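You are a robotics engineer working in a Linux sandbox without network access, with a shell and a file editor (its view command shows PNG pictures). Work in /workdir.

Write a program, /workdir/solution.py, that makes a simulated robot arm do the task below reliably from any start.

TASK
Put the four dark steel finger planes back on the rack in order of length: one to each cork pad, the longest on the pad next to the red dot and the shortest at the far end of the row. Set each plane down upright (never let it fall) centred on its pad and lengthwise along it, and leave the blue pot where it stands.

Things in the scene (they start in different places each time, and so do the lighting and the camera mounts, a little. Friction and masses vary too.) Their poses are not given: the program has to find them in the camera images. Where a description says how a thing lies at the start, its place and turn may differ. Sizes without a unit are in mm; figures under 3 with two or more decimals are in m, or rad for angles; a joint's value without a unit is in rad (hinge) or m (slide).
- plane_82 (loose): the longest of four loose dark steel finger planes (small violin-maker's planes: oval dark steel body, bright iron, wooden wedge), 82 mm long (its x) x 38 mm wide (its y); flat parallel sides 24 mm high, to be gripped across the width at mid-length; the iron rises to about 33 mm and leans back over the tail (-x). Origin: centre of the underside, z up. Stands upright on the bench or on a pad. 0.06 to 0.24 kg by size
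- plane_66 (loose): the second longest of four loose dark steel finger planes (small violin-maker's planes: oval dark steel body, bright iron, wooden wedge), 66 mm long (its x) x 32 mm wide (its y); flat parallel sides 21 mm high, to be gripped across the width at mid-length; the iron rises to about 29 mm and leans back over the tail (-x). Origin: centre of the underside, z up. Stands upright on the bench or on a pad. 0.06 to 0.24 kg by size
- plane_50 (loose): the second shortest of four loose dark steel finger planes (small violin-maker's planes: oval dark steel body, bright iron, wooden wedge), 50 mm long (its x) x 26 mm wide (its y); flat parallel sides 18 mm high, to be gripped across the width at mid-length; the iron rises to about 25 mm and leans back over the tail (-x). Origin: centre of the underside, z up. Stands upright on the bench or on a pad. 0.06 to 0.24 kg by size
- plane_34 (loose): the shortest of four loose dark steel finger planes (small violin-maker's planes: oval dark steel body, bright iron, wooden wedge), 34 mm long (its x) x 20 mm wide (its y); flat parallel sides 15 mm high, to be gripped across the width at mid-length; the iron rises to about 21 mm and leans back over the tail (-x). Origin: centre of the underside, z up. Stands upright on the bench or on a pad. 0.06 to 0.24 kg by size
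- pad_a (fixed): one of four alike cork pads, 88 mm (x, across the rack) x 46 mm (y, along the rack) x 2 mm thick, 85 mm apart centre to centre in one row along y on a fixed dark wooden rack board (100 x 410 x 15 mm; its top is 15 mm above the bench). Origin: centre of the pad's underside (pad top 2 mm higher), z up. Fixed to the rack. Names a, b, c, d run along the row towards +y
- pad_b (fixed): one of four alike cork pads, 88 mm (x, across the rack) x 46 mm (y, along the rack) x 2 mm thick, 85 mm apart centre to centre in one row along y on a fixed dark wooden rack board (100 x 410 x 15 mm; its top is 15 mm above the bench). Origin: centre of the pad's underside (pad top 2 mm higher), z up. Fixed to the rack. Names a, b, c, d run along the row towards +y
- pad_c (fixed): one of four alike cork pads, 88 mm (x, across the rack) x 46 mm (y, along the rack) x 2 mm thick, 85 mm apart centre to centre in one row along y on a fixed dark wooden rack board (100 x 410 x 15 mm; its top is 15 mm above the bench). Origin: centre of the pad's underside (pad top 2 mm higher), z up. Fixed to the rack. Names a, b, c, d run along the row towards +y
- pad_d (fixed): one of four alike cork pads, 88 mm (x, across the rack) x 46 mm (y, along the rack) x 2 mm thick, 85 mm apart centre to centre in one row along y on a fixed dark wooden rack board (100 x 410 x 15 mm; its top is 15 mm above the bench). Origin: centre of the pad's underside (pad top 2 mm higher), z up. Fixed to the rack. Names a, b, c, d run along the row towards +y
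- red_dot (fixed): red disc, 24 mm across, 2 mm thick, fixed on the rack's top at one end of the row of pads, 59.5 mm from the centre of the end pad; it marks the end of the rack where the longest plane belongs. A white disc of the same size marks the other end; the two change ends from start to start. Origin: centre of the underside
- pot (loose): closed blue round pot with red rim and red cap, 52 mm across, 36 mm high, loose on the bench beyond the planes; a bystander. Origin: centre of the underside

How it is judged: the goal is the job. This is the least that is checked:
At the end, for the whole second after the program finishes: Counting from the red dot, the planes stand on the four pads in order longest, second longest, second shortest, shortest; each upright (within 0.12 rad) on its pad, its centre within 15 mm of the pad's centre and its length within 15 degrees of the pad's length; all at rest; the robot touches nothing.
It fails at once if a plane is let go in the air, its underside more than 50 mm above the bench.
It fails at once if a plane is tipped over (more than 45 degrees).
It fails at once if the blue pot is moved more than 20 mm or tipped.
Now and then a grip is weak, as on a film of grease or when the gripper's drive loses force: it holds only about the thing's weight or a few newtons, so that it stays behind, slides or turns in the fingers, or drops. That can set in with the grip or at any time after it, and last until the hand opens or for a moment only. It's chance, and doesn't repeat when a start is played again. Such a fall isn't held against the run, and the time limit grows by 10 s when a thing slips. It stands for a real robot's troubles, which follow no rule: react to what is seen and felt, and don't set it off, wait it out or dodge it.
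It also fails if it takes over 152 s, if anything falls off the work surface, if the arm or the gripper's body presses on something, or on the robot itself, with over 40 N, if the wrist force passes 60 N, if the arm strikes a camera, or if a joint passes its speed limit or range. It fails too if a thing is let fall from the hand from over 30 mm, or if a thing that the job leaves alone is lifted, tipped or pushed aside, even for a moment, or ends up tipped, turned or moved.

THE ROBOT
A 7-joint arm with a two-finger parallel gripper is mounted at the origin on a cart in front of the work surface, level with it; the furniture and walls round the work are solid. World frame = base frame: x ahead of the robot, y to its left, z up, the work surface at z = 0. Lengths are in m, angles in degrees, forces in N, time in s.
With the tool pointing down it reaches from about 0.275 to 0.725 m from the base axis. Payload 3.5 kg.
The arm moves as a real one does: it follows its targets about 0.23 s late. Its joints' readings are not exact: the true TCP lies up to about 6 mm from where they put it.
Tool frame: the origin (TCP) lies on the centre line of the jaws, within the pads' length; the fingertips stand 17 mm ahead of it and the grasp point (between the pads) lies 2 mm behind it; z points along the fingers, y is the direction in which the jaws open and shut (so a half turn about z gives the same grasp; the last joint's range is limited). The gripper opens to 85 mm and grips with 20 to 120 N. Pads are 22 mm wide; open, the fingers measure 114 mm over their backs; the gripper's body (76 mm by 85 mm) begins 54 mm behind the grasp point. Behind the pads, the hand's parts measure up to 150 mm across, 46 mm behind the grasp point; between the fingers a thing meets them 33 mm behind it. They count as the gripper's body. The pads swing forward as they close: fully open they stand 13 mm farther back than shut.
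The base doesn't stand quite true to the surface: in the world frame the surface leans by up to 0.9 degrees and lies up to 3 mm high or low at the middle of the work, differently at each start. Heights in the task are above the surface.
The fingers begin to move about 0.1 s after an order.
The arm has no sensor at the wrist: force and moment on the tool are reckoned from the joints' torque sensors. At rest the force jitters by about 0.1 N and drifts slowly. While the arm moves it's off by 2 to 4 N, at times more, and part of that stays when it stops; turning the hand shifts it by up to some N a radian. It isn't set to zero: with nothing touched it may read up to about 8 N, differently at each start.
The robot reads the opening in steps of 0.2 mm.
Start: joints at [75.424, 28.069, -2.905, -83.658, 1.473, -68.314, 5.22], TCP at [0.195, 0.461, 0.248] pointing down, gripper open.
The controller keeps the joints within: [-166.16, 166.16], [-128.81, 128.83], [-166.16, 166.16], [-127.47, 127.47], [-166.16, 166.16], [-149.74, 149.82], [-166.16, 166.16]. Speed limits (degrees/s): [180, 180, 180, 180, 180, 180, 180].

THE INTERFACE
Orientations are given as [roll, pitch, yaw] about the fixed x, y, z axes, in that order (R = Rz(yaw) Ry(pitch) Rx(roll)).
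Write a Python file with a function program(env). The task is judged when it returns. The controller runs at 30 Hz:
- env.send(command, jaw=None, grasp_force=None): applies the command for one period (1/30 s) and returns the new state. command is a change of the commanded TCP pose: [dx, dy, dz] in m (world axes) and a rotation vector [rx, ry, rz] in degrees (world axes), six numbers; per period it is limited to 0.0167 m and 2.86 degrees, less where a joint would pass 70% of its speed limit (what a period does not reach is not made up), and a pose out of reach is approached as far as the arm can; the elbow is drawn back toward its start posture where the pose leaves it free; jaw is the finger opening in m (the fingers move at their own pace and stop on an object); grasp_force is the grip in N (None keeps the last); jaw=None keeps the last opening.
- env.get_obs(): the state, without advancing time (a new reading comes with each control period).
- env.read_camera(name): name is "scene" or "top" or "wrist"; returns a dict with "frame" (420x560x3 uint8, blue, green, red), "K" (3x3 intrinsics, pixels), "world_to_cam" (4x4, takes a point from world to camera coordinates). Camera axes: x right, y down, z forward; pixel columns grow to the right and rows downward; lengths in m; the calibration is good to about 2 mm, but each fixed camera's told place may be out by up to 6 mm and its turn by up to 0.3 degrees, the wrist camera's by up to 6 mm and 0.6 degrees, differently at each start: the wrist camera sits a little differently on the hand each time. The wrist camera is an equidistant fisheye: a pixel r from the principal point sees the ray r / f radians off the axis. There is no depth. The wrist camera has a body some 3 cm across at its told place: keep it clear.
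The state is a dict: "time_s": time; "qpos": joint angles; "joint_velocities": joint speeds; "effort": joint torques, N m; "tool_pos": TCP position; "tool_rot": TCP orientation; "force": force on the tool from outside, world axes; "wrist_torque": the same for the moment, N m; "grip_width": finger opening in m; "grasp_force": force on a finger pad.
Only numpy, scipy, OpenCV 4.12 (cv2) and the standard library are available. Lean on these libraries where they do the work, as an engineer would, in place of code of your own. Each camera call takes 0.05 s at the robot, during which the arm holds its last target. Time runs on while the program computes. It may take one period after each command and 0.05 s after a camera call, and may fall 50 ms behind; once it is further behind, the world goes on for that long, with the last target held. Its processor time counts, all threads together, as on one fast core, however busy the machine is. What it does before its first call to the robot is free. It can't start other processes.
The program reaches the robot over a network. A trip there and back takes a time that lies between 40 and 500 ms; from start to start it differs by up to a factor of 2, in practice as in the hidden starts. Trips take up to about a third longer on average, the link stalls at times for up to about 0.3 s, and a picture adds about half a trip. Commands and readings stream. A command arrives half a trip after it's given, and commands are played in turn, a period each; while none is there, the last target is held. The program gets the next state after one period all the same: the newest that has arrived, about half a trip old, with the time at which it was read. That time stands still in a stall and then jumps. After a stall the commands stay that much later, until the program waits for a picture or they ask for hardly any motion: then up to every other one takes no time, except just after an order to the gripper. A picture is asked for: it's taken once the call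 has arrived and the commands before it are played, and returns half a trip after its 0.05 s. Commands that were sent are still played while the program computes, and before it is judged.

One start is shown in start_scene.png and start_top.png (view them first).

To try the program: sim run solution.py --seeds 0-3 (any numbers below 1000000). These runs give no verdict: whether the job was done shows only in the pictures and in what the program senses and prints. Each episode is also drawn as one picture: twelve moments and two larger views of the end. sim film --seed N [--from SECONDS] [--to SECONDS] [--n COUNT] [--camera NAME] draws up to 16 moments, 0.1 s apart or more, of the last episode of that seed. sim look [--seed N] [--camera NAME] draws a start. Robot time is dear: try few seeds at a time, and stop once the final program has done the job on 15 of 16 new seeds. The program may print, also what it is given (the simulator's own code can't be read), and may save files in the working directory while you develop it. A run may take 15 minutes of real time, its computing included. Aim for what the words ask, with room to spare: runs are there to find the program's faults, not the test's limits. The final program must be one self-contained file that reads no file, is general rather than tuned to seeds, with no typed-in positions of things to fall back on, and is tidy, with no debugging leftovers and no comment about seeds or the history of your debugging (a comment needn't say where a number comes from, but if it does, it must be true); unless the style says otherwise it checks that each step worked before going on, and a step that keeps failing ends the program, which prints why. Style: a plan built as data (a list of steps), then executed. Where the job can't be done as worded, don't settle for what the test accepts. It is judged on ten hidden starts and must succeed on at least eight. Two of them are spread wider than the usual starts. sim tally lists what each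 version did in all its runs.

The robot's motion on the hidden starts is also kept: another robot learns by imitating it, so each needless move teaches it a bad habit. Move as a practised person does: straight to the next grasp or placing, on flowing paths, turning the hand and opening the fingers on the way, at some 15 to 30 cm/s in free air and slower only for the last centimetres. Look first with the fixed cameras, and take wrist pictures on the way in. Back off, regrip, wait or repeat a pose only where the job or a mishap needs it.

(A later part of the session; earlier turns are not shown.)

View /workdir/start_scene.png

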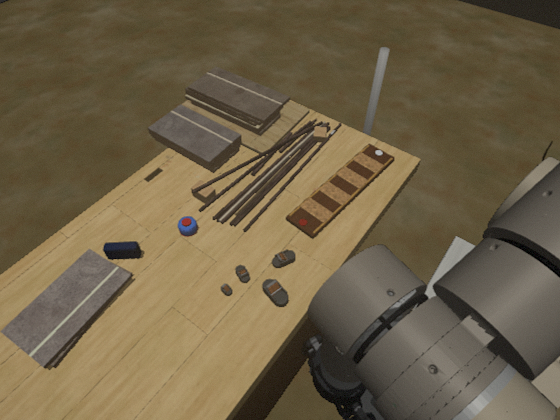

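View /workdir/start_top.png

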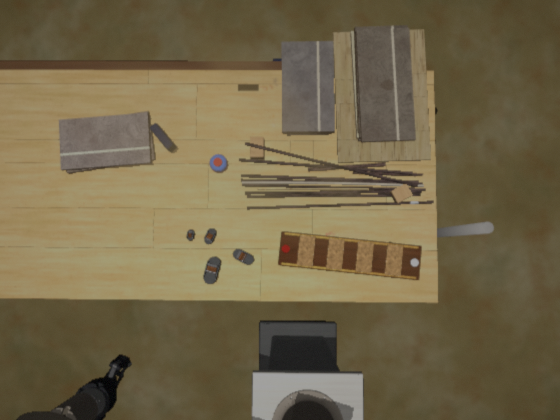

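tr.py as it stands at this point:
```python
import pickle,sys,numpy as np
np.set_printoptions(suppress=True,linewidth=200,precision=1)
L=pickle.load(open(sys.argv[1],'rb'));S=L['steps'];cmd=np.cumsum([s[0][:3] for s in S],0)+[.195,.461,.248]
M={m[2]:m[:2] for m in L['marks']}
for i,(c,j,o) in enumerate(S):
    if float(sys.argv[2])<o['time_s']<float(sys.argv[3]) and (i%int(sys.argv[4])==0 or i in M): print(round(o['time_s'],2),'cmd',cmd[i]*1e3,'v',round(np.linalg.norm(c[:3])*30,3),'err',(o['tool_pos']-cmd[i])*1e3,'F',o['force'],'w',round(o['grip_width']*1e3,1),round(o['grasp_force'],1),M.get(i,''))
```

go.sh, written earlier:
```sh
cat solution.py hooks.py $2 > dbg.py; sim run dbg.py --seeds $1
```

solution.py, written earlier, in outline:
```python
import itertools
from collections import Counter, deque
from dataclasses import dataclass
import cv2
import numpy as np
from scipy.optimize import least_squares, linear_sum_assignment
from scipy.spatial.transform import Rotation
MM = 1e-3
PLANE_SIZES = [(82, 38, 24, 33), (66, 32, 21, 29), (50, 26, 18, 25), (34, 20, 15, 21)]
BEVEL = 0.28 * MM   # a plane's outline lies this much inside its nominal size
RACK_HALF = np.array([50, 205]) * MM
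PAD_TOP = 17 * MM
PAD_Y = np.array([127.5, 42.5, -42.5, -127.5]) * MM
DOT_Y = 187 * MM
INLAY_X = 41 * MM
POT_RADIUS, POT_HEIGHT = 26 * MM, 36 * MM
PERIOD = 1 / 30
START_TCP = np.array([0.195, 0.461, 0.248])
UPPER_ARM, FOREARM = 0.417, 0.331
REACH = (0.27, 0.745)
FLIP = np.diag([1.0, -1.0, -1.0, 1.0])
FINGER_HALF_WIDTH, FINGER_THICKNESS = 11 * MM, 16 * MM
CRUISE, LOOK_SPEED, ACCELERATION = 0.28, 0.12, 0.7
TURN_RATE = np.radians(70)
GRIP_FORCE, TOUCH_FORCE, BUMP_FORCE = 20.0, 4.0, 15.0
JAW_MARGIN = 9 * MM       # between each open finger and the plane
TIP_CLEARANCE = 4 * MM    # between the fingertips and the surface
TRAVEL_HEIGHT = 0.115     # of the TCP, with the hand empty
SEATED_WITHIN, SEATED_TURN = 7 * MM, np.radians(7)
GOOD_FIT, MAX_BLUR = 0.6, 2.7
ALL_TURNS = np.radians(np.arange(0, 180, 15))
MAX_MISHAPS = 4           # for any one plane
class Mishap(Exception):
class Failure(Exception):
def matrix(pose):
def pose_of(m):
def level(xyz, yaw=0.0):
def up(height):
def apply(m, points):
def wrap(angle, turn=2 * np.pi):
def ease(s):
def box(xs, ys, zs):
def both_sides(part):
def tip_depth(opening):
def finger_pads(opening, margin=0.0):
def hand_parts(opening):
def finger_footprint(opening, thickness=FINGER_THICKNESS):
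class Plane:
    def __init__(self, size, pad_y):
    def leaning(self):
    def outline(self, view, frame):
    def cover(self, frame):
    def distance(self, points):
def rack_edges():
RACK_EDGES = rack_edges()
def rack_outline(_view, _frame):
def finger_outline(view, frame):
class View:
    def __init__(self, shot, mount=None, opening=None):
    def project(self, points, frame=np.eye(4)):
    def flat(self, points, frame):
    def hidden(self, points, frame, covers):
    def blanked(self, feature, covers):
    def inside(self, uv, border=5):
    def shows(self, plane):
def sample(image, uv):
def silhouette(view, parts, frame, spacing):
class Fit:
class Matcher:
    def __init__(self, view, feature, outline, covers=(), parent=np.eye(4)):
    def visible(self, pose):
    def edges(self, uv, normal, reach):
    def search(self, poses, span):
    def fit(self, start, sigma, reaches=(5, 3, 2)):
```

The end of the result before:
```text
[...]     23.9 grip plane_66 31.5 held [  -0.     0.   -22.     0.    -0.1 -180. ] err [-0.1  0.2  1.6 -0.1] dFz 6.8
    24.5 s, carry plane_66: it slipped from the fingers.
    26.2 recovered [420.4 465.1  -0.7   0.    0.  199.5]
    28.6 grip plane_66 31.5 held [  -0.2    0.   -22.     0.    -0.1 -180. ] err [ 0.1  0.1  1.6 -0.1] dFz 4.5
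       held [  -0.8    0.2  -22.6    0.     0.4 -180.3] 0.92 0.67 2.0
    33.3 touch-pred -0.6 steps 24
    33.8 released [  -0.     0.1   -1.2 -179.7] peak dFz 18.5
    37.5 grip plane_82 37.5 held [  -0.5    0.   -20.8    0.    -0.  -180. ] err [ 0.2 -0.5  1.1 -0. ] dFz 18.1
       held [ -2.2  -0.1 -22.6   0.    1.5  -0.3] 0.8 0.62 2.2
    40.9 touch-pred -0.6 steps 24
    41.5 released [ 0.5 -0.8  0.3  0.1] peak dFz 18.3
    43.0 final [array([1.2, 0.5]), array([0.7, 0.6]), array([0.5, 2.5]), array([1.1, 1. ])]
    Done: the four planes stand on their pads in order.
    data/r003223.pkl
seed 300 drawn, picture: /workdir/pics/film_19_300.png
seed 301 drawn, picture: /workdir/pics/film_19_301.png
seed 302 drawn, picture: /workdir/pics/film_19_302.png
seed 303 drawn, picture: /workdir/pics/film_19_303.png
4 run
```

```bash
cd /workdir; python3 tr.py data/r932353.pkl 3.6 10.5 8; echo; python3 tr.py data/r932353.pkl 19 23 8; echo; python3 tr.py data/r879312.pkl 21 24.1 8
cat > sp.py <<'E'
import pickle,sys,numpy as np,cv2
im=np.full((900,1900,3),255,'u1')
for k,f in enumerate(sys.argv[1:]):
    S=pickle.load(open(f'data/{f}.pkl','rb'))['steps'];t=np.array([s[2]['time_s'] for s in S]);p=np.array([s[2]['tool_pos'] for s in S]);t,i=np.unique(t,return_index=True);p=p[i]
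    v=np.linalg.norm(p[2:]-p[:-2],axis=1)/(t[2:]-t[:-2]);b=440*(k+1)
    cv2.polylines(im,[np.c_[t[1:-1]*54,b-v*1200].astype('i4')],False,(255,0,0));cv2.polylines(im,[np.c_[t*54,b-p[:,2]*1200].astype('i4')],False,(0,0,255));cv2.line(im,(0,b),(1900,b),0)
cv2.imwrite('z.png',im)
E
python3 sp.py r891230 r879312
```

View /workdir/z.png

```text
3.63 cmd [394.5 199.4  21.5] v 0.0 err [-0.5 -0.1  2.4] F [-4.4  1.6  2.4] w 34.5 0.0 
3.85 cmd [394.5 199.4  22.3] v 0.023 err [ 0.1 -0.1  0.6] F [-8.8  4.7 29.6] w 19.3 24.7 ('carry', 'plane_34')
3.92 cmd [394.5 199.4  24.8] v 0.053 err [ 0.3 -0.1 -2.2] F [-2.1  3.3  5.6] w 19.3 22.3 
4.18 cmd [398.2 184.   49.8] v 0.168 err [ -4.4  14.7 -25.2] F [-4.3  3.  -0.1] w 19.3 23.5 
4.45 cmd [408.6 140.8  54.5] v 0.168 err [-10.5  45.7  -8.2] F [-4.5  4.7  1. ] w 19.3 23.5 
4.71 cmd [419.1  97.1  54.5] v 0.168 err [-12.2  48.5   0.3] F [-4.1  3.8  0.7] w 19.3 23.5 
4.98 cmd [429.5  53.4  54.5] v 0.168 err [-12.3  47.5   1.1] F [-4.7  3.5  0.3] w 19.3 23.5 
5.25 cmd [440.    9.7  54.5] v 0.168 err [-12.6  47.5   1.2] F [-3.5  3.2  1.9] w 19.3 23.5 
5.51 cmd [450.5 -34.   54.5] v 0.168 err [-14.6  48.5   0.6] F [-2.9  2.9  0.8] w 19.3 23.5 
5.78 cmd [460.9 -77.7  54.5] v 0.168 err [-13.9  48.9   1.9] F [-3.9  4.4  1.3] w 19.3 23.5 
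6.05 cmd [ 471.4 -121.4   54.5] v 0.168 err [-14.   47.7   1.8] F [-3.9  2.5  2.8] w 19.3 23.5 
6.31 cmd [ 481.9 -165.1   54.5] v 0.168 err [-14.7  49.2   1.7] F [-3.3  5.  -0.1] w 19.3 23.5 
6.58 cmd [ 492.3 -208.8   54.4] v 0.168 err [-14.8  48.    1.7] F [-3.4  4.5  1.8] w 19.3 23.5 
7.01 cmd [ 498.6 -245.    52. ] v 0.108 err [-7.1 29.4  2.7] F [-3.4  4.8  1. ] w 19.3 23.5 
7.28 cmd [ 499.8 -252.8   41.7] v 0.021 err [-2.4 10.6 10.6] F [-3.9  3.2  1.8] w 19.3 23.5 
7.35 cmd [ 499.8 -252.8   40.9] v 0.003 err [-1.7  5.7  9.5] F [-3.3  2.9  3.1] w 19.3 23.5 ('set_down', 'plane_34')
7.54 cmd [ 499.8 -252.8   40.3] v 0.003 err [-1.7  1.5  3. ] F [-3.3  2.   1.4] w 19.3 23.5 
7.82 cmd [ 499.8 -252.8   39.6] v 0.003 err [-0.3  0.1  1.5] F [-4.3  2.9  2.4] w 19.3 23.5 
8.07 cmd [ 499.8 -252.8   38.8] v 0.003 err [-0.2 -0.1  1.2] F [-4.3  2.7  2.3] w 19.3 23.5 
8.34 cmd [ 499.8 -252.8   38.1] v 0.003 err [-0.1 -0.1  1.1] F [-4.   3.4  2. ] w 19.3 23.5 
8.62 cmd [ 499.8 -252.8   37.3] v 0.003 err [-0.4 -0.6  1.2] F [-3.6  3.7  3.5] w 19.3 23.7 
8.88 cmd [ 499.8 -252.8   36.6] v 0.003 err [-0.3 -0.6  1.3] F [-3.3  4.1  5.3] w 19.3 24.5 
9.15 cmd [ 499.8 -252.8   35.8] v 0.003 err [-0.4 -0.8  1.2] F [-3.4  4.2  5.4] w 19.3 25.3 
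9.4 cmd [ 499.8 -252.8   35.1] v 0.003 err [-0.5 -0.8  1.3] F [-4.   3.5  5. ] w 19.3 26.0 
9.68 cmd [ 499.8 -252.8   34.3] v 0.003 err [-0.4 -0.8  1.3] F [-3.2  2.6  4.9] w 19.3 26.7 
9.95 cmd [ 499.8 -252.8   33.6] v 0.003 err [-0.3 -0.8  1.3] F [-3.3  1.8  4.7] w 19.3 27.4 
10.22 cmd [ 499.8 -252.8   32.8] v 0.003 err [-0.2 -0.6  1.3] F [-3.5  1.3  5.7] w 19.3 28.5 
10.45 cmd [ 499.8 -252.8   34.5] v 0.0 err [-0.1 -0.7 -0.5] F [-4.8  2.8 12.3] w 19.3 32.6 ('release', 'plane_34')
10.47 cmd [ 499.8 -252.8   34.5] v 0.0 err [-0.1 -0.7 -0.5] F [-4.9  3.1 12.9] w 19.3 33.1 

19.07 cmd [ 497.8 -144.4   68.1] v 0.154 err [ 0.4 59.1  3.9] F [-3.3  4.4 -0.1] w 25.4 21.3 
19.52 cmd [ 497.6 -167.2   48.5] v 0.079 err [-0.2 19.6 19. ] F [-3.3  3.8  0.4] w 25.4 21.3 
19.74 cmd [ 497.6 -167.3   39.6] v 0.003 err [-0.7  4.  14.9] F [-3.9  4.3  1.2] w 25.4 21.3 ('set_down', 'plane_50')
19.79 cmd [ 497.6 -167.3   39.5] v 0.003 err [-1.   2.5 11.2] F [-4.6  3.7  2.2] w 25.4 21.3 
20.06 cmd [ 497.6 -167.3   38.7] v 0.003 err [0.5 0.1 2.6] F [-4.   3.5  1. ] w 25.4 21.3 
20.32 cmd [ 497.6 -167.3   38. ] v 0.003 err [-0.  -0.3  1.6] F [-3.3  3.1  1. ] w 25.4 21.3 
20.59 cmd [ 497.6 -167.3   37.2] v 0.003 err [-0.4 -0.4  1.1] F [-3.8  3.7  1.3] w 25.4 21.3 
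20.85 cmd [ 497.6 -167.3   36.5] v 0.003 err [-0.4 -0.4  0.9] F [-4.1  3.9  4.3] w 25.4 22.0 
21.12 cmd [ 497.6 -167.3   35.7] v 0.003 err [-0.5 -0.4  0.7] F [-3.9  3.5  5.3] w 25.4 22.8 
21.39 cmd [ 497.6 -167.3   35. ] v 0.003 err [-0.7 -0.4  0.7] F [-3.8  3.4  4.7] w 25.4 23.3 
21.49 cmd [ 497.6 -167.3   34.5] v 0.0 err [-0.7 -0.4  1.1] F [-4.3  3.7  5.2] w 25.4 23.3 
21.93 cmd [ 497.6 -167.3   34.1] v 0.003 err [-0.5 -0.4  0.9] F [-4.6  3.6  5. ] w 25.4 23.9 
22.18 cmd [ 497.6 -167.3   33.3] v 0.003 err [-0.4 -0.4  1.5] F [-4.7  3.6  5.1] w 25.4 23.6 
22.46 cmd [ 497.6 -167.3   32.6] v 0.003 err [-0.3 -0.4  1.8] F [-4.5  3.7  4.8] w 25.6 22.4 
22.73 cmd [ 497.6 -167.3   31.8] v 0.003 err [-0.3 -0.4  2. ] F [-4.6  3.9  6.6] w 25.6 22.7 
22.89 cmd [ 497.6 -167.3   34.2] v 0.0 err [-0.1 -0.6 -0.5] F [-5.   4.1 10.7] w 25.6 22.7 ('release', 'plane_50')
22.99 cmd [ 497.6 -167.3   34.2] v 0.0 err [ 0.1 -0.8 -0.6] F [-5.2  4.3 12.6] w 25.6 22.7 

21.38 cmd [ 489.5 -108.2   45.2] v 0.067 err [ 5.4 24.4 12.3] F [-6.9  3.2 -0.4] w 25.7 11.6 
21.58 cmd [ 489.5 -108.3   38.5] v 0.003 err [ 1.3  5.9 12.3] F [-5.9  3.   0.4] w 25.7 11.6 ('set_down', 'plane_50')
21.65 cmd [ 489.5 -108.3   38.3] v 0.003 err [0.3 3.  8.6] F [-5.8  1.8 -0.4] w 25.7 11.6 
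21.92 cmd [ 489.5 -108.3   37.6] v 0.003 err [-0.3  0.3  1.9] F [-6.3  2.1  0.4] w 25.7 11.6 
22.18 cmd [ 489.5 -108.3   36.8] v 0.003 err [-0.1 -0.1  1.5] F [-6.5  2.1  3. ] w 25.7 11.6 
22.46 cmd [ 489.5 -108.3   36. ] v 0.003 err [-0.3 -0.4  1.2] F [-6.3  1.9  3.1] w 25.7 11.6 
22.71 cmd [ 489.5 -108.3   35.3] v 0.003 err [-0.4 -0.4  1.2] F [-6.7  1.   3. ] w 25.7 11.6 
22.88 cmd [ 489.5 -108.3   34.6] v 0.0 err [-0.4 -0.4  1.4] F [-6.6  0.8  3.1] w 25.7 11.6 
23.25 cmd [ 489.5 -108.3   34. ] v 0.003 err [-0.4 -0.4  1.2] F [-6.6  1.3  2.8] w 25.7 11.6 
23.51 cmd [ 489.5 -108.3   33.3] v 0.003 err [-0.4 -0.5  1.5] F [-6.4  1.1  2.4] w 25.7 11.6 
23.78 cmd [ 489.5 -108.3   32.5] v 0.003 err [-0.4 -0.5  1.7] F [-6.4  1.3  2.1] w 25.7 11.6 
24.02 cmd [ 489.5 -108.3   34.5] v 0.0 err [-0.1 -0.8 -0.5] F [-7.2  1.4 10.2] w 25.9 12.1 ('release', 'plane_50')
24.06 cmd [ 489.5 -108.3   34.5] v 0.0 err [ 0.  -0.9 -0.5] F [-7.3  1.4 10.9] w 25.9 12.1
```

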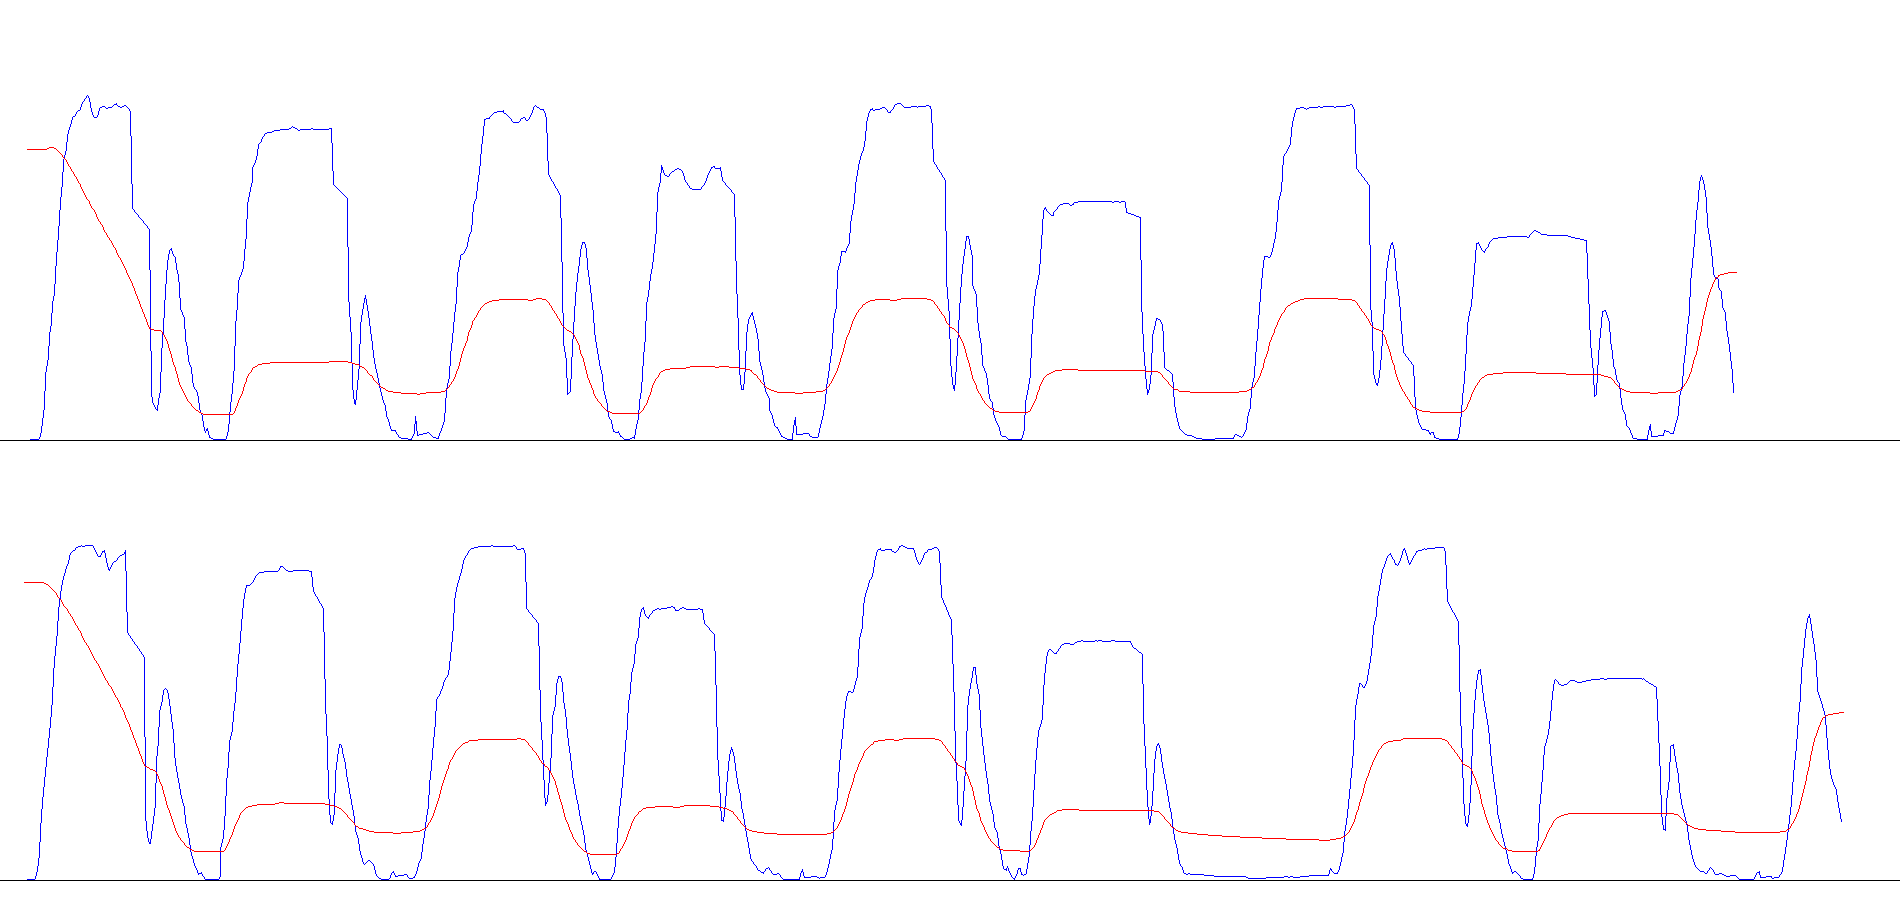

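```bash
cd /workdir; cat > lag.py <<'E'
import pickle,numpy as np,cv2,solution as S
from solution import *
from scipy.signal import lsim
St=pickle.load(open('data/r891230.pkl','rb'))['steps'];t=np.array([s[2]['time_s'] for s in St]);p=np.array([s[2]['tool_pos'] for s in St]);cmd=np.cumsum([s[0][:3] for s in St],0)+START_TCP
T=np.arange(0,t[-1],.01);tu,i=np.unique(t,return_index=True)
def sim(T,tc,c,x): 
    u=c[np.clip(np.searchsorted(tc+x[2],T)-1,0,None)];return lsim(([1],[x[0]**2,2*x[1]*x[0],1]),u-u[0],T)[1]+u[0]
best=min(((np.abs(np.interp(tu,T,sim(T,t,cmd[:,1],(a,z,d)))-p[i,1]).mean(),a,z,d) for a in (.05,.07,.09,.11) for z in(.7,.85,1) for d in(.1,.14,.18,.22)));print(best)
im=np.full((800,1600,3),255,'u1')
for row,(a,b,top,drop,rem,cr,bend) in enumerate([((.48,-.1,.04),(.5,.35,.021),.115,.035,.072,.28,.1),((.5,.35,.021),(.48,-.1,.04),.062,.006,.038,.22,.05)]):
  for k,(ls,rs,cap) in enumerate([(.12,.12,.28),(.2,.2,(.12,.07)[row]),(.28,.28,(.12,.07)[row]),(.2,.3,(.12,.07)[row])]):
    w1,w2=split(arc(level(a),level(b),top,.03 if row==0 else .008,drop,bend),rem);A=timed(w1,0,ls,cr)
    if k:
        s=distances(w2);n=np.searchsorted(s,rs*2*PERIOD);B=np.vstack([w2[[n//2,n]],timed(w2[n:],cap,0,cap)])
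    else: B=timed(w2,ls,0,cap)
    tc=np.r_[np.arange(len(A)),len(A)+np.arange(len(B))+.16/PERIOD]*PERIOD;c=np.vstack([A,B]);TT=np.arange(0,tc[-1]+.6,.01)
    y=np.stack([sim(TT,tc,c[:,j],best[1:]) for j in range(3)],1);v=np.linalg.norm(np.diff(y,axis=0),axis=1)/.01
    cv2.polylines(im,[np.c_[TT[1:]*400,390*(row+1)-v*1200].astype('i4')],False,[(0,0,0),(255,0,0),(0,160,0),(0,0,255)][k],2)
cv2.imwrite('z.png',im)
E
python3 lag.py
```

View /workdir/z.png

```text
(np.float64(0.0024735559790134663), 0.05, 0.85, 0.22)
```

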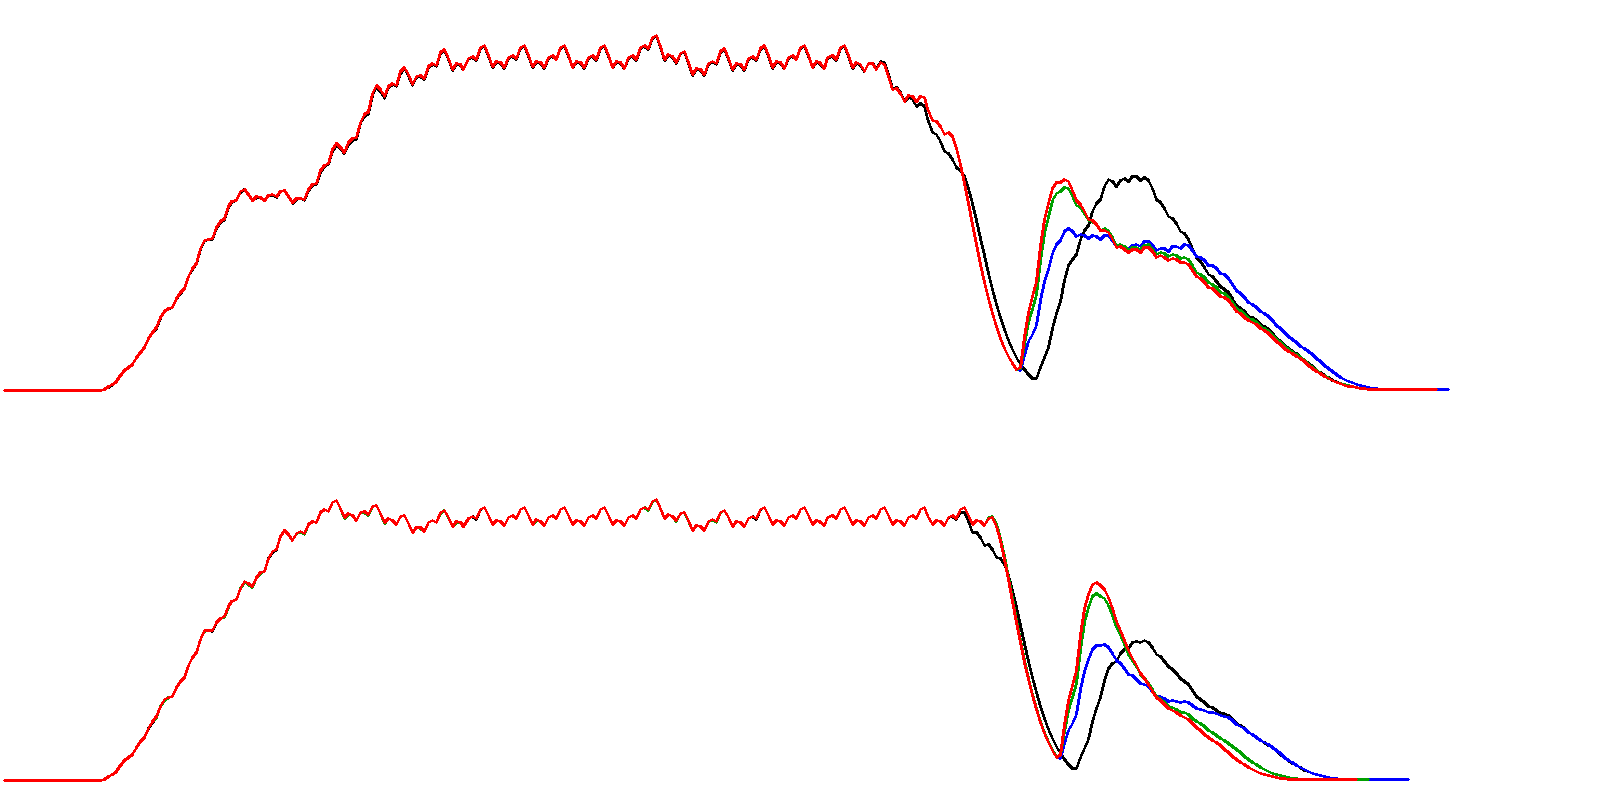

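```bash
cd /workdir && cat solution.py && cat go.sh hooks.py && sim tally
```

```text
"""Put four finger planes back on their rack in order of length.

The top camera gives the layout. On the way in to each grasp and each placing, a wrist picture
is matched with outline models of the planes and the rack. The fingers, seen in the same
pictures, correct the wrist camera's mount. Each plane is set down by touch.

Units are m, rad, s and N. A pose is [x, y, z, roll, pitch, yaw]. The "hand" frame is the tool
frame turned half about its x, so that its z points up like that of the things it handles.
"""
import itertools
from collections import Counter, deque
from dataclasses import dataclass

import cv2
import numpy as np
from scipy.optimize import least_squares, linear_sum_assignment
from scipy.spatial.transform import Rotation

cv2.setNumThreads(1)
MM = 1e-3

# Things. In the rack's frame, z is 0 on the bench and the red dot lies towards +y.
PLANE_SIZES = [(82, 38, 24, 33), (66, 32, 21, 29), (50, 26, 18, 25), (34, 20, 15, 21)]
BEVEL = 0.28 * MM   # a plane's outline lies this much inside its nominal size
RACK_HALF = np.array([50, 205]) * MM
PAD_TOP = 17 * MM
PAD_Y = np.array([127.5, 42.5, -42.5, -127.5]) * MM
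DOT_Y = 187 * MM
INLAY_X = 41 * MM
POT_RADIUS, POT_HEIGHT = 26 * MM, 36 * MM

# Robot.
PERIOD = 1 / 30
START_TCP = np.array([0.195, 0.461, 0.248])
UPPER_ARM, FOREARM = 0.417, 0.331
REACH = (0.27, 0.745)
FLIP = np.diag([1.0, -1.0, -1.0, 1.0])
FINGER_HALF_WIDTH, FINGER_THICKNESS = 11 * MM, 16 * MM

# Handling.
CRUISE, LOOK_SPEED, ACCELERATION = 0.28, 0.12, 0.7
TURN_RATE = np.radians(70)
GRIP_FORCE, TOUCH_FORCE, BUMP_FORCE = 20.0, 4.0, 15.0
JAW_MARGIN = 9 * MM       # between each open finger and the plane
TIP_CLEARANCE = 4 * MM    # between the fingertips and the surface
TRAVEL_HEIGHT = 0.115     # of the TCP, with the hand empty
SEATED_WITHIN, SEATED_TURN = 7 * MM, np.radians(7)
GOOD_FIT, MAX_BLUR = 0.6, 2.7
ALL_TURNS = np.radians(np.arange(0, 180, 15))
MAX_MISHAPS = 4           # for any one plane


class Mishap(Exception):
    """A step did not work; the job goes on after a fresh look."""


class Failure(Exception):
    """The job cannot go on."""


# ------------------------------------------------------------------ geometry

def matrix(pose):
    m = np.eye(4)
    m[:3, :3] = Rotation.from_euler("xyz", pose[3:]).as_matrix()
    m[:3, 3] = pose[:3]
    return m


def pose_of(m):
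    return np.r_[m[:3, 3], Rotation.from_matrix(m[:3, :3]).as_euler("xyz")]


def level(xyz, yaw=0.0):
    return np.r_[xyz, 0.0, 0.0, yaw]


def up(height):
    return level([0.0, 0.0, height])


def apply(m, points):
    return points @ m[:3, :3].T + m[:3, 3]


def wrap(angle, turn=2 * np.pi):
    return (angle + turn / 2) % turn - turn / 2


def ease(s):
    s = np.clip(s, 0, 1)
    return s * s * (3 - 2 * s)


def box(xs, ys, zs):
    return np.array(list(itertools.product(xs, ys, zs)), float)


def both_sides(part):
    return [part, part * [1, -1, 1]]


def tip_depth(opening):
    """How far the fingertips hang below the TCP; the pads swing on 57.5 mm links."""
    return np.sqrt((57.5 * MM) ** 2 - (opening / 2 - 5.8 * MM) ** 2) - 40.2 * MM


def finger_pads(opening, margin=0.0):
    x, half, tip = 10 * MM + margin, opening / 2, -tip_depth(opening)
    return both_sides(box((-x, x), (half - margin, half + 6.9 * MM + margin), (tip - margin, tip + 37 * MM)))


def hand_parts(opening):
    """Convex pieces that cover what the hand hides from the wrist camera."""
    half, tip = opening / 2, -tip_depth(opening)
    finger = np.vstack([box((-8 * MM, 8 * MM), (half + 4 * MM, half + 16 * MM), [tip + 7 * MM]),
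                        box((-13 * MM, 13 * MM), (half + 1 * MM, half + 19 * MM), [tip + 40 * MM])])
    links = np.vstack([box((-19 * MM, 19 * MM), (half, half + 32 * MM), [tip + 47 * MM]),
                       box((-19 * MM, 19 * MM), (10 * MM, 65 * MM), [85 * MM])])
    palm = box((-38 * MM, 21 * MM), (-45 * MM, 45 * MM), (64 * MM, 90 * MM))
    return finger_pads(opening, 1.3 * MM) + both_sides(finger) + both_sides(links) + [palm]


def finger_footprint(opening, thickness=FINGER_THICKNESS):
    xs = np.linspace(-FINGER_HALF_WIDTH, FINGER_HALF_WIDTH, 3)
    return np.vstack(both_sides(box(xs, opening / 2 + np.linspace(0, thickness, 3), [0])))


class Plane:
    def __init__(self, size, pad_y):
        self.name, self.pad_y = f"plane_{size[0]}", pad_y
        self.length, self.width, self.side, self.height = np.array(size) * MM
        self.pose = None
        self.seen = False   # by the wrist camera
        r, a = self.width / 2 - BEVEL, np.linspace(-np.pi / 2, np.pi / 2, 11)
        rim = np.c_[(self.length - self.width) / 2 + r * np.cos(a), r * np.sin(a), 0 * a]
        end = np.vstack([rim, box([0], (-r, r), [0])])
        nose = np.vstack([end, end + [0, 0, 0.72 * self.side]])
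        tail = np.vstack([-end, -end + [0, 0, 0.52 * self.side]])
        x, y = 0.312 * self.length - 2 * MM, r - 4.1 * MM
        cheek = box((-x, x), (r - 3 * MM, r), (0, self.side))
        iron = np.vstack([box([1.4 * MM - 0.76 * self.side], (-y, y), [self.height]),
                          box((0, self.side / 2), (-y, y), [self.side / 2])])
        self.sole = np.vstack([end, -end])
        self.parts = [nose, tail, *both_sides(cheek), iron]

    @property
    def leaning(self):
        return bool(self.pose[3:5].any())

    def outline(self, view, frame):
        return silhouette(view, self.parts, frame, self.length / 30)

    def cover(self, frame):
        """The plane, a little enlarged, as something that hides what lies behind it."""
        return np.vstack(self.parts) * [1.08, 1.15, 1], frame

    def distance(self, points):
        p = apply(np.linalg.inv(matrix(self.pose)), points)
        along = np.maximum(np.abs(p[:, 0]) - (self.length - self.width) / 2, 0)
        return np.hypot(along, p[:, 1]) - self.width / 2


def rack_edges():
    """Points on the edges of pads, inlays and dots, with directions that keep the darker, redder side inside."""
    rows = []
    for side in (-1, 1):
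        for y, x in itertools.product(PAD_Y, np.linspace(-36 * MM, 36 * MM, 13)):
            rows.append([x, y + side * 23 * MM, PAD_TOP - MM, -side, 0, 0])
        for gap, y in itertools.product(np.arange(-2, 3) * 85 * MM, np.linspace(-14 * MM, 14 * MM, 7)):
            rows.append([side * INLAY_X, gap + y, PAD_TOP - 2 * MM, 0, -side, 0])
        for a in np.linspace(0, 2 * np.pi, 16, endpoint=False):
            c, s = np.cos(a), np.sin(a)
            rows.append([12 * MM * c, side * DOT_Y + 12 * MM * s, PAD_TOP - MM, side * s, -side * c, 0])
    return np.hsplit(np.array(rows), 2)


RACK_EDGES = rack_edges()


def rack_outline(_view, _frame):
    return RACK_EDGES


def finger_outline(view, frame):
    """The fingertips and the pads' inner faces, which the links don't hide."""
    points, tangents = silhouette(view, finger_pads(view.opening), frame, MM)
    above_tip = points[:, 2] + tip_depth(view.opening)
    inner = np.abs(points[:, 1]) < view.opening / 2 + MM
    keep = (above_tip < 6 * MM) | (inner & (above_tip < 25 * MM))
    return points[keep], tangents[keep]


# ------------------------------------------------------------------ pictures

class View:
    """A picture and its camera; for the wrist camera also the hand's pose and opening."""

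    def __init__(self, shot, mount=None, opening=None):
        self.image = shot["frame"].astype(np.float32)
        self.focal, self.centre = np.diag(shot["K"])[:2], shot["K"][:2, 2]
        self.to_cam = np.array(shot["world_to_cam"], float)
        self.fisheye, self.opening, self.hand_covers = mount is not None, opening, []
        if self.fisheye:
            self.hand = np.linalg.inv(mount @ self.to_cam)
            self.hand_covers = [(part, self.hand) for part in hand_parts(opening)]
        # Colour ratios are the same in light and shade; burnt-out pixels belong to the bench.
        b, g, r = cv2.split(cv2.log(self.image + 4))
        self.steel = np.where(self.image[..., 2] > 250, np.minimum(b - r, -0.4), b - r)
        self.red = r - g
        # Gloss and glare wash colours out, so outlines are matched on darkness as well.
        self.plane, self.wood, self.dark = self.steel - 0.2 * g, self.red - 0.3 * g, -0.4 * g

    def project(self, points, frame=np.eye(4)):
        p = apply(self.to_cam @ frame, points)
        if self.fisheye:
            r = np.hypot(p[..., :1], p[..., 1:2]) + 1e-12
            return p[..., :2] / r * np.arctan2(r, p[..., 2:]) * self.focal + self.centre
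        return p[..., :2] / p[..., 2:] * self.focal + self.centre

    def flat(self, points, frame):
        """Pinhole coordinates, in which straight lines stay straight."""
        p = apply(self.to_cam @ frame, points)
        return (p[:, :2] / np.maximum(p[:, 2:], 0.01)).astype(np.float32)

    def hidden(self, points, frame, covers):
        """Which points lie within the outline of any cover, given as (vertices, frame)."""
        p, hit = self.flat(points, frame), np.zeros(len(points), bool)
        for vertices, at in covers:
            hull = cv2.convexHull(self.flat(vertices, at))[:, 0]
            e, d = np.roll(hull, -1, 0) - hull, p[:, None] - hull
            hit |= (e[:, 0] * d[..., 1] - e[:, 1] * d[..., 0] > 0).all(1)
        return hit

    def blanked(self, feature, covers):
        """The feature with the covers painted out."""
        feature, plain = feature.copy(), float(np.median(feature[::8, ::8]))
        for vertices, at in covers:
            cv2.fillConvexPoly(feature, cv2.convexHull(self.project(vertices, at).astype(np.int32)), plain)
        return feature

    def inside(self, uv, border=5):
        return ((uv > border) & (uv < np.array(self.red.shape[::-1]) - 1 - border)).all(-1)

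    def shows(self, plane):
        """Whether nearly all of the plane should be in sight."""
        frame = matrix(plane.pose)
        clear = self.inside(self.project(plane.sole, frame)) & ~self.hidden(plane.sole, frame, self.hand_covers)
        return clear.mean() > 0.85


def sample(image, uv):
    return cv2.remap(image, uv.astype(np.float32), None, cv2.INTER_LINEAR, borderMode=cv2.BORDER_REPLICATE)


def silhouette(view, parts, frame, spacing):
    """Points on the outline of a union of convex parts, with the outline's direction."""
    points, tangents = [], []
    for part in parts:
        ring = part[cv2.convexHull(view.flat(part, frame), returnPoints=False)[:, 0]]
        edge = np.roll(ring, -1, 0) - ring
        size = np.linalg.norm(edge, axis=1)
        ends = np.cumsum(size)
        s = np.arange(spacing / 2, ends[-1], spacing)
        i = np.searchsorted(ends, s)
        t = edge[i] / size[i, None]
        p = ring[i] + t * (s - ends[i] + size[i])[:, None]
        keep = ~view.hidden(p, frame, [(other, frame) for other in parts if other is not part])
        points.append(p[keep])
        tangents.append(t[keep])
    return np.vstack(points), np.vstack(tangents)


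@dataclass
class Fit:
    pose: np.ndarray
    count: int = 0           # outline points found within a pixel
    quality: float = 0.0     # their share of the visible outline
    closeness: float = 0.0   # like quality, but on a finer scale
    blur: float = 0.0        # usual width of the edges, in pixels


class Matcher:
    """Matches a model's outline with the places where a colour feature falls off outwards."""

    def __init__(self, view, feature, outline, covers=(), parent=np.eye(4)):
        self.view, self.feature, self.outline, self.covers, self.parent = view, feature, outline, covers, parent

    def visible(self, pose):
        """The outline's visible points, their pixels and their outward normals."""
        view, frame = self.view, self.parent @ matrix(pose)
        points, tangents = self.outline(view, frame)
        uv = view.project(points, frame)
        t = view.project(points + 0.5 * MM * tangents, frame) - uv
        normal = np.c_[t[:, 1], -t[:, 0]] / (np.linalg.norm(t, axis=1, keepdims=True) + 1e-9)
        keep = view.inside(uv) & ~view.hidden(points, frame, self.covers)
        return points[keep], uv[keep], normal[keep]

    def edges(self, uv, normal, reach):
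        """Distance along each normal to the edge, and whether there is one."""
        t = np.arange(-reach - 1, reach + 2)
        profile = sample(self.feature, uv[:, None] + t[:, None] * normal[:, None])
        fall = np.minimum(profile[:, :-2] - profile[:, 2:], 0.4) * (1 - 0.4 * (t[1:-1] / reach) ** 2)
        offset = t[1:-1][fall.argmax(1)].astype(float)
        s = np.linspace(-2, 2, 9)
        for _ in range(2):   # the pixels' share of the inner colour gives the fraction of a pixel
            colour = sample(self.view.image, uv[:, None] + (offset[:, None] + s)[..., None] * normal[:, None])
            step = colour[:, 0] - colour[:, -1]
            share = np.einsum("nsc,nc->ns", colour - colour[:, -1:], step) / ((step ** 2).sum(1)[:, None] + 1e-6)
            offset += 0.5 * (share.clip(0, 1).sum(1) - 4.5)
        return offset, fall.max(1) > 0.07

    def search(self, poses, span):
        """The best of several poses, each also slid in x and y by up to span."""
        best_score, best = -1.0, poses[0]
        for pose in poses:
            points, uv, normal = self.visible(pose)
            if len(points) < 10:
                continue
            some = slice(None, None, len(points) // 60 + 1)
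            points, uv, normal = points[some], uv[some], normal[some]
            slopes = np.stack([self.view.project(points, self.parent @ matrix(pose + MM * axis)) - uv
                               for axis in np.eye(6)[:2]]) / MM
            step = 3 / np.median(np.linalg.norm(slopes, axis=2))
            grid = np.arange(-int(span / step), int(span / step) + 1) * step
            shifts = np.stack(np.meshgrid(grid, grid), -1).reshape(-1, 2)
            moved = uv + np.tensordot(shifts, slopes, 1)
            fall = sample(self.feature, moved - 2.5 * normal) - sample(self.feature, moved + 2.5 * normal)
            score = fall.clip(-0.25, 0.25).mean(1)
            if score.max() > best_score:
                best_score, best = score.max(), pose + np.r_[shifts[score.argmax()], 0, 0, 0, 0]
        return best

    def fit(self, start, sigma, reaches=(5, 3, 2)):
        """Refine a pose; sigma is the doubt in each of its coordinates, 0 for a known one."""
        pose, sigma = np.array(start, float), np.array(sigma, float)
        free = sigma > 0
        for reach in reaches:
            points, uv, normal = self.visible(pose)
            if len(points) < 10:
                return Fit(pose)
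            offset, found = self.edges(uv, normal, reach)
            wanted = (uv * normal).sum(1) + offset

            def misses(x):
                pose[free] = start[free] + x * sigma[free]
                return ((self.view.project(points, self.parent @ matrix(pose)) * normal).sum(1) - wanted)[found]

            def residuals(x):
                r = misses(x) / (0.2 * reach)
                return np.r_[np.sign(r) * np.sqrt(np.log1p(r * r)), x]
< truncated lines 352-861 >
...a v: scene.measure_plane(v, plane), open_once_clear)
        if not scene.update_plane(view, plane, fit):
            raise Mishap("it is not where it was seen")
        for other in scene.planes:
            if not other.seen and view.shows(other):
                scene.update_plane(view, other)
        if not plane.leaning:
            plane.pose[2] = scene.support(plane.pose[:2])
        arm.jaw, free = self.jaw_for(plane), arm.usual_push()

        def feel():
            if arm.push() > free + BUMP_FORCE:
                raise Mishap("the fingers met something on the way down")

        arm.follow(retarget(way_down, self.grasp_pose(plane, goal[5]), drop), each=feel)

    def grip(self, plane):
        arm = self.arm
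        arm.hold(0.07)
        arm.jaw = 0.0

        def closed():
            older = arm.history[-3]
            steady = arm.state["time_s"] > older["time_s"] and abs(arm.opening - older["grip_width"]) < 0.3 * MM
            return steady and arm.opening < plane.width + 3 * MM

        arm.hold(1.2 + 2 * arm.trip, closed)
        if abs(arm.opening - plane.width) > 3 * MM:
            raise Mishap(f"the fingers closed to {arm.opening / MM:.0f} mm")
        arm.resync()
        self.held = pose_of(np.linalg.inv(matrix(arm.pose())) @ matrix(plane.pose))
        self.held[[1, 3]] = 0   # the jaws centre and square it
        self.held[5] -= wrap(self.held[5], np.pi)

    def watch_grip(self, plane):
        if self.arm.opening < plane.width - 3 * MM:
            raise Mishap("it slipped from the fingers")

    def placing_pose(self, plane, site):
        """The hand's pose at which the held plane, levelled as far as may be, touches the site."""
        wanted = pose_of(matrix(site + level([0, 0, 0], self.held[5])) @ np.linalg.inv(matrix(self.held)))
        wanted[4] = np.clip(wanted[4], -0.35, 0.35)
        wanted[5] = site[5] + wrap(wanted[5] - site[5])
        lowest = np.vstack([apply(matrix(self.held), plane.sole), *finger_pads(plane.width)])
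        return wanted + up(site[2] - apply(matrix(wanted), lowest)[:, 2].min())

    def carrying_path(self, plane, goal):
        """Low, so that a fall is short, yet clear of things even if the plane slides to the fingertips."""
        start = self.arm.target
        load = np.vstack([plane.sole, finger_footprint(plane.width)])
        swept = np.array([apply(matrix(start + s * (goal - start)), load) for s in np.linspace(0, 1, 25)])
        gone = np.linspace(0, np.linalg.norm(goal[:2] - start[:2]), len(swept))

        def clearing(points, gap):
            return self.scene.tallest(points.reshape(-1, 3), plane, 10 * MM) + gap - self.held[2]

        top = max(clearing(swept, plane.side - 3 * MM), goal[2] + plane.side, start[2] + plane.side)
        rise = max(8 * MM, clearing(swept[gone < 30 * MM], 0) - start[2])
        drop = max(6 * MM, clearing(swept[gone > gone[-1] - 30 * MM], 0) - goal[2])
        return arc(start, goal, top, rise, drop, 0.05), drop

    def measure_held(self, view, plane):
        """Where the plane now sits between the fingers: it may have slid or turned."""
        matcher = Matcher(view, view.plane, plane.outline, view.hand_covers, view.hand)
        ways = [self.held, self.held * [1, 1, 1, 1, -1, 1] + level([0, 0, 0], np.pi)]
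        fit = max((matcher.fit(way, [3 * MM, MM, 2 * MM, 0, 0.03, 0.02]) for way in ways), key=lambda f: f.closeness)
        if fit.quality < 0.8:
            for way, dz in itertools.product(ways, (0, -8 * MM)):
                starts = [way + [0, 0, dz, 0, pitch, 0] for pitch in np.arange(-4, 5) * 0.15]
                slipped = matcher.fit(matcher.search(starts, 9 * MM), [5 * MM, MM, 6 * MM, 0, 0.15, 0.02])
                fit = slipped if slipped.closeness > fit.closeness + 0.05 else fit
        return fit

    def carry(self, plane):
        """Take the plane to just above its pad, checking both on the way in."""
        arm, scene = self.arm, self.scene
        path, drop = self.carrying_path(plane, self.placing_pose(plane, scene.pad(plane)))
        way_in, way_down = split(path, drop + 32 * MM)

        def measure_rack(view):
            self.watch_grip(plane)
            return scene.measure_rack(view, scene.covers(view, plane) + [plane.cover(view.hand @ matrix(self.held))])

        cruise = 0.07 + 5 * plane.width   # the narrower the plane, the sooner a fall at speed would topple it
        view, rack = self.look_in_passing(way_in, measure_rack, lambda: self.watch_grip(plane), cruise)
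        if not scene.update_rack(view, rack):
            raise Mishap("the rack is not to be made out")
        fit = self.measure_held(view, plane)
        if fit.quality < 0.5:
            raise Mishap("it has shifted in the fingers")
        x, _, z, _, pitch, yaw = fit.pose
        turned = abs(pitch) > 0.08
        slipped = turned or abs(z - self.held[2]) > 4 * MM
        z = z if slipped else (z + self.held[2]) / 2
        self.held = np.array([x, 0, z, 0, pitch * turned, yaw - wrap(yaw, np.pi)])
        goal = self.placing_pose(plane, scene.pad(plane)) + up(3 * MM * slipped)
        self.free_push = arm.usual_push()

        def landed_early():
            self.watch_grip(plane)
            return arm.push() > self.free_push + BUMP_FORCE

        arm.follow(retarget(way_down, goal, drop), 4 * MM, landed_early)

    def set_down(self, plane):
        """A weak grip lets the plane slide up unfelt, so the search reaches past the fingertips."""
        if not self.arm.lower_to_touch(20 * MM, self.free_push, lambda: self.watch_grip(plane)):
            raise Mishap("the pad was not felt")

    def release(self, plane):
        """Open, and see that the plane stands as it should."""
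        arm, scene = self.arm, self.scene
        heading = arm.target[5] + self.held[5]
        plane.pose, self.held = level(scene.pad(plane)[:3], heading), None
        arm.jaw = self.jaw_for(plane)
        arm.hold(0.27)
        view = self.wrist_view()
        if not arm.opening > plane.width + 4 * MM and not arm.hold(1.0, lambda: arm.opening > plane.width + 4 * MM):
            raise Failure("the fingers don't open")
        arm.resync()
        matcher = Matcher(view, view.plane, plane.outline, view.hand_covers)
        fit = matcher.fit(plane.pose, [5 * MM, 5 * MM, MM, 0, 0, 0.1])
        if fit.quality < 0.45:
            raise Mishap("it is not seen on its pad")
        plane.pose = fit.pose
        if not scene.seated(plane):
            raise Mishap("it stands askew on its pad")

    def withdraw(self, _plane):
        """Rise to where the whole rack is in sight."""
        arm, scene = self.arm, self.scene
        goal = level(np.r_[0.55 * arm.target[:2] + 0.45 * scene.rack[:2], 0.14], wrap(scene.rack[5], np.pi))
        arm.follow(arc(arm.target, goal, goal[2], 40 * MM, 0, 0.1))
        arm.hold(0.2)
        self.overview = self.wrist_view()
        scene.update_rack(self.overview, scene.measure_rack(self.overview, scene.covers(self.overview)))

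    def check(self, plane):
        """See that the plane is still in its place."""
        view, scene = self.overview, self.scene
        if view.shows(plane):
            there = scene.update_plane(view, plane) or has_colours(view, plane, plane.pose)
            if not (there and scene.seated(plane)):
                raise Mishap("it is out of place")

    def put_down(self, plane):
        """Set a doubtfully held plane down by touch, on the nearer of its old place and its pad."""
        arm = self.arm
        old = level(plane.pose[:3], arm.target[5] + wrap(plane.pose[5] - arm.target[5], np.pi))
        site = min((old, self.scene.pad(plane)), key=lambda p: np.linalg.norm(p[:2] - arm.target[:2]))
        goal = level(site[:3] + [0, 0, tip_depth(plane.width) + plane.height + 4 * MM], site[5])
        arm.follow(self.carrying_path(plane, goal)[0] if np.linalg.norm(goal[:2] - arm.target[:2]) > 0.04
                   else arc(arm.target, goal, goal[2], 0, 0, 0.05))
        if not arm.lower_to_touch(plane.height + 20 * MM, arm.usual_push(), haste=1.8):
            raise Failure(f"{plane.name} could not be set down")
        plane.pose = site.copy()

    def recover(self, plane):
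        """Free the hand, rise, and find the plane and any that it may have knocked."""
        arm, scene = self.arm, self.scene
        spot = plane.pose[:2]
        if self.held is not None:
            spot = arm.pose(arm.history[-3])[:2]
            arm.hold(0.4 + arm.trip, lambda: arm.opening < 4 * MM)
            if arm.opening > 4 * MM:
                self.put_down(plane)
                spot = arm.target[:2]
            self.held = None
        if arm.jaw == 0:
            arm.jaw = plane.width + 2 * JAW_MARGIN
            arm.hold(0.3)
        for xy, height in ((spot, 0.14), (spot, 0.21), (plane.pose[:2], 0.21), (scene.rack[:2], 0.21)):
            xy = xy * min(1, np.sqrt(0.72 ** 2 - height ** 2) / np.linalg.norm(xy))
            arm.follow(arc(arm.target, level(np.r_[xy, height], arm.target[5]), height, 35 * MM, 0, 0.1))
            arm.hold(0.15)
            view = self.wrist_view()
            near = [p for p in scene.planes if p is not plane and np.linalg.norm(p.pose[:2] - spot) < 0.15]
            knocked = [p for p in near if view.shows(p) and not scene.update_plane(view, p)]
            if scene.find_lost(view, plane, [plane] + knocked):
                for other in knocked:
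                    scene.find_lost(view, other, [other])
                return
        raise Failure(f"{plane.name} is not to be found standing upright")


# ------------------------------------------------------------------ plan and execution

def make_plan(scene):
    """The far pads are filled first, so that nothing is carried over a placed plane, unless a
    plane's pad is taken or its neighbours leave the fingers too little room."""
    waiting = [p for p in scene.planes if not scene.seated(p)]
    middle = np.mean([p.pose[:2] for p in waiting or scene.planes], axis=0)
    waiting.sort(key=lambda p: (not scene.pad_free(p), scene.finger_room(p) < 6 * MM,
                                -np.linalg.norm(scene.pad(p)[:2] - middle)))
    if waiting and not scene.pad_free(waiting[0]):
        raise Failure("planes stand on each other's pads")
    moves = [(step, plane) for plane in waiting for step in ("approach", "grip", "carry", "set_down", "release")]
    return moves + [("withdraw", None)] + [("check", plane) for plane in scene.planes]


def execute(job):
    plan, mishaps = make_plan(job.scene), Counter()
    while plan:
        step, plane = plan.pop(0)
        try:
            getattr(job, step)(plane)
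        except Mishap as mishap:
            print(f"{job.arm.state['time_s']:.1f} s, {step} {plane.name}: {mishap}.")
            mishaps[plane] += 1
            job.recover(plane)
            if mishaps[plane] > MAX_MISHAPS:
                raise Failure(f"{step} {plane.name} keeps failing: {mishap}") from mishap
            plan = make_plan(job.scene)


def program(env):
    try:
        execute(Job(env))
        print("Done: the four planes stand on their pads in order.")
    except Failure as failure:
        print(f"Stopped: {failure}.")
cat solution.py hooks.py $2 > dbg.py; sim run dbg.py --seeds $1

import pickle, os, time, traceback
np.set_printoptions(suppress=True,linewidth=200,precision=1)
LOG=dict(steps=[],pics=[],marks=[])
def _f(p): return np.r_[p[:3]*1e3,np.degrees(p[3:])]
class Env:
    def __init__(s,e): s.e=e
    def get_obs(s): return s.e.get_obs()
    def send(s,c,jaw=None,grasp_force=None):
        o=s.e.send(c,jaw=jaw,grasp_force=grasp_force);LOG['steps'].append((c,jaw,o));return o
    def read_camera(s,n):
        c=s.e.read_camera(n);LOG['pics'].append(dict(name=n,c=c,o=s.e.get_obs(),mark=LOG['marks'][-1] if LOG['marks'] else None));return c
def _wrap(cls,name,after):
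    f=getattr(cls,name)
    def g(self,*a,**k):
        if cls is Job and name in('approach','carry','release','withdraw','recover','grip','set_down'): LOG['marks'].append((name,a[0] and a[0].name,len(LOG['steps']),a[0] and a[0].pose.copy(),None if self.held is None else self.held.copy()))
        r=f(self,*a,**k);after(self,r,*a);return r
    setattr(cls,name,g)
T=lambda j:round(j.arm.state['time_s'],1)
_wrap(Job,'__init__',lambda j,r,*a:print('start',T(j),'trip',round(j.arm.trip,2),'mount',None if j.mount_error is None else j.mount_error[:3,3]*1e3,'read',j.arm.state['tool_pos']*1e3))
_wrap(Scene,'fit_plane',lambda s,r,v,p,*a:(r.quality>.55 or a[1]>.021) and print('   fit',p.name,_f(r.pose),round(r.quality,2),round(r.closeness,2),round(r.blur,1)))
_wrap(Scene,'measure_rack',lambda s,r,*a:print('   rack',_f(r.pose),round(r.quality,2),round(r.blur,1)))
_wrap(Job,'approach',lambda j,r,p:None)
_wrap(Job,'grip',lambda j,r,p:print(T(j),'grip',p.name,round(j.arm.opening*1e3,1),'held',_f(j.held),'err',_f(j.arm.pose()-j.arm.target)[[0,1,2,5]],'dFz',round(j.arm.push()-LOG['steps'][-30][2]['force'][2],1)))
_wrap(Job,'measure_held',lambda j,r,v,p:print('   held',_f(r.pose),round(r.quality,2),round(r.closeness,2),round(r.blur,1)))
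_wrap(Job,'carry',lambda j,r,p:None)
_wrap(Job,'set_down',lambda j,r,p:print(T(j),'touch-pred',round((j.arm.pose()[2]-j.placing_pose(p,j.scene.pad(p))[2])*1e3,1),'steps',len(LOG['steps'])-LOG['marks'][-1][2]))
_wrap(Job,'release',lambda j,r,p:print(T(j),'released',_f(p.pose-j.scene.pad(p))[[0,1,2,5]],'peak dFz',round(np.ptp([s[2]['force'][2] for s in LOG['steps'][-30:]]),1)))
_wrap(Job,'withdraw',lambda j,r,p:None)
_wrap(Job,'check',lambda j,r,p:p is j.scene.planes[-1] and print(T(j),'final',[np.array(j.scene.misplacement(p))*[1e3,57.3] for p in j.scene.planes]))
_wrap(Job,'recover',lambda j,r,p:print(T(j),'recovered',p and _f(p.pose)))
_program=program
def program(env):
    try: _program(Env(env))
    except Exception: traceback.print_exc(file=__import__('sys').stdout)
    finally:
        q=LOG['pics'][0]['c']['world_to_cam'];fn='data/r%06d.pkl'%(abs(q[0,3])*1e8%1e6);pickle.dump(LOG,open(fn,'wb'));print(fn)
version 1, probe0.py: 1 runs, on seeds 0; peak wrist force 0 N, highest fall 0 mm, largest shift of a thing to be left alone 0 mm
version 2, probe1.py: 1 runs, on seeds 0; peak wrist force 35 N, highest fall 0 mm, largest shift of a thing to be left alone 0 mm
version 3, dbg.py: 2 runs, on seeds 0-1; peak wrist force 38 N, highest fall 0 mm, largest shift of a thing to be left alone 0 mm
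version 4, dbg.py: 4 runs, on seeds 15,20,25,90; peak wrist force 31 N, highest fall 0 mm, largest shift of a thing to be left alone 0 mm
version 5, dbg.py: 5 runs, on seeds 15,20,200-202; peak wrist force 40 N, highest fall 0 mm, largest shift of a thing to be left alone 0 mm
version 6, dbg.py: 2 runs, on seeds 90,201; peak wrist force 26 N, highest fall 30 mm, largest shift of a thing to be left alone 0 mm
version 7, dbg.py: 4 runs, on seeds 300-303; peak wrist force 30 N, highest fall 0 mm, largest shift of a thing to be left alone 0 mm
The program as it stands hasn't run.
```

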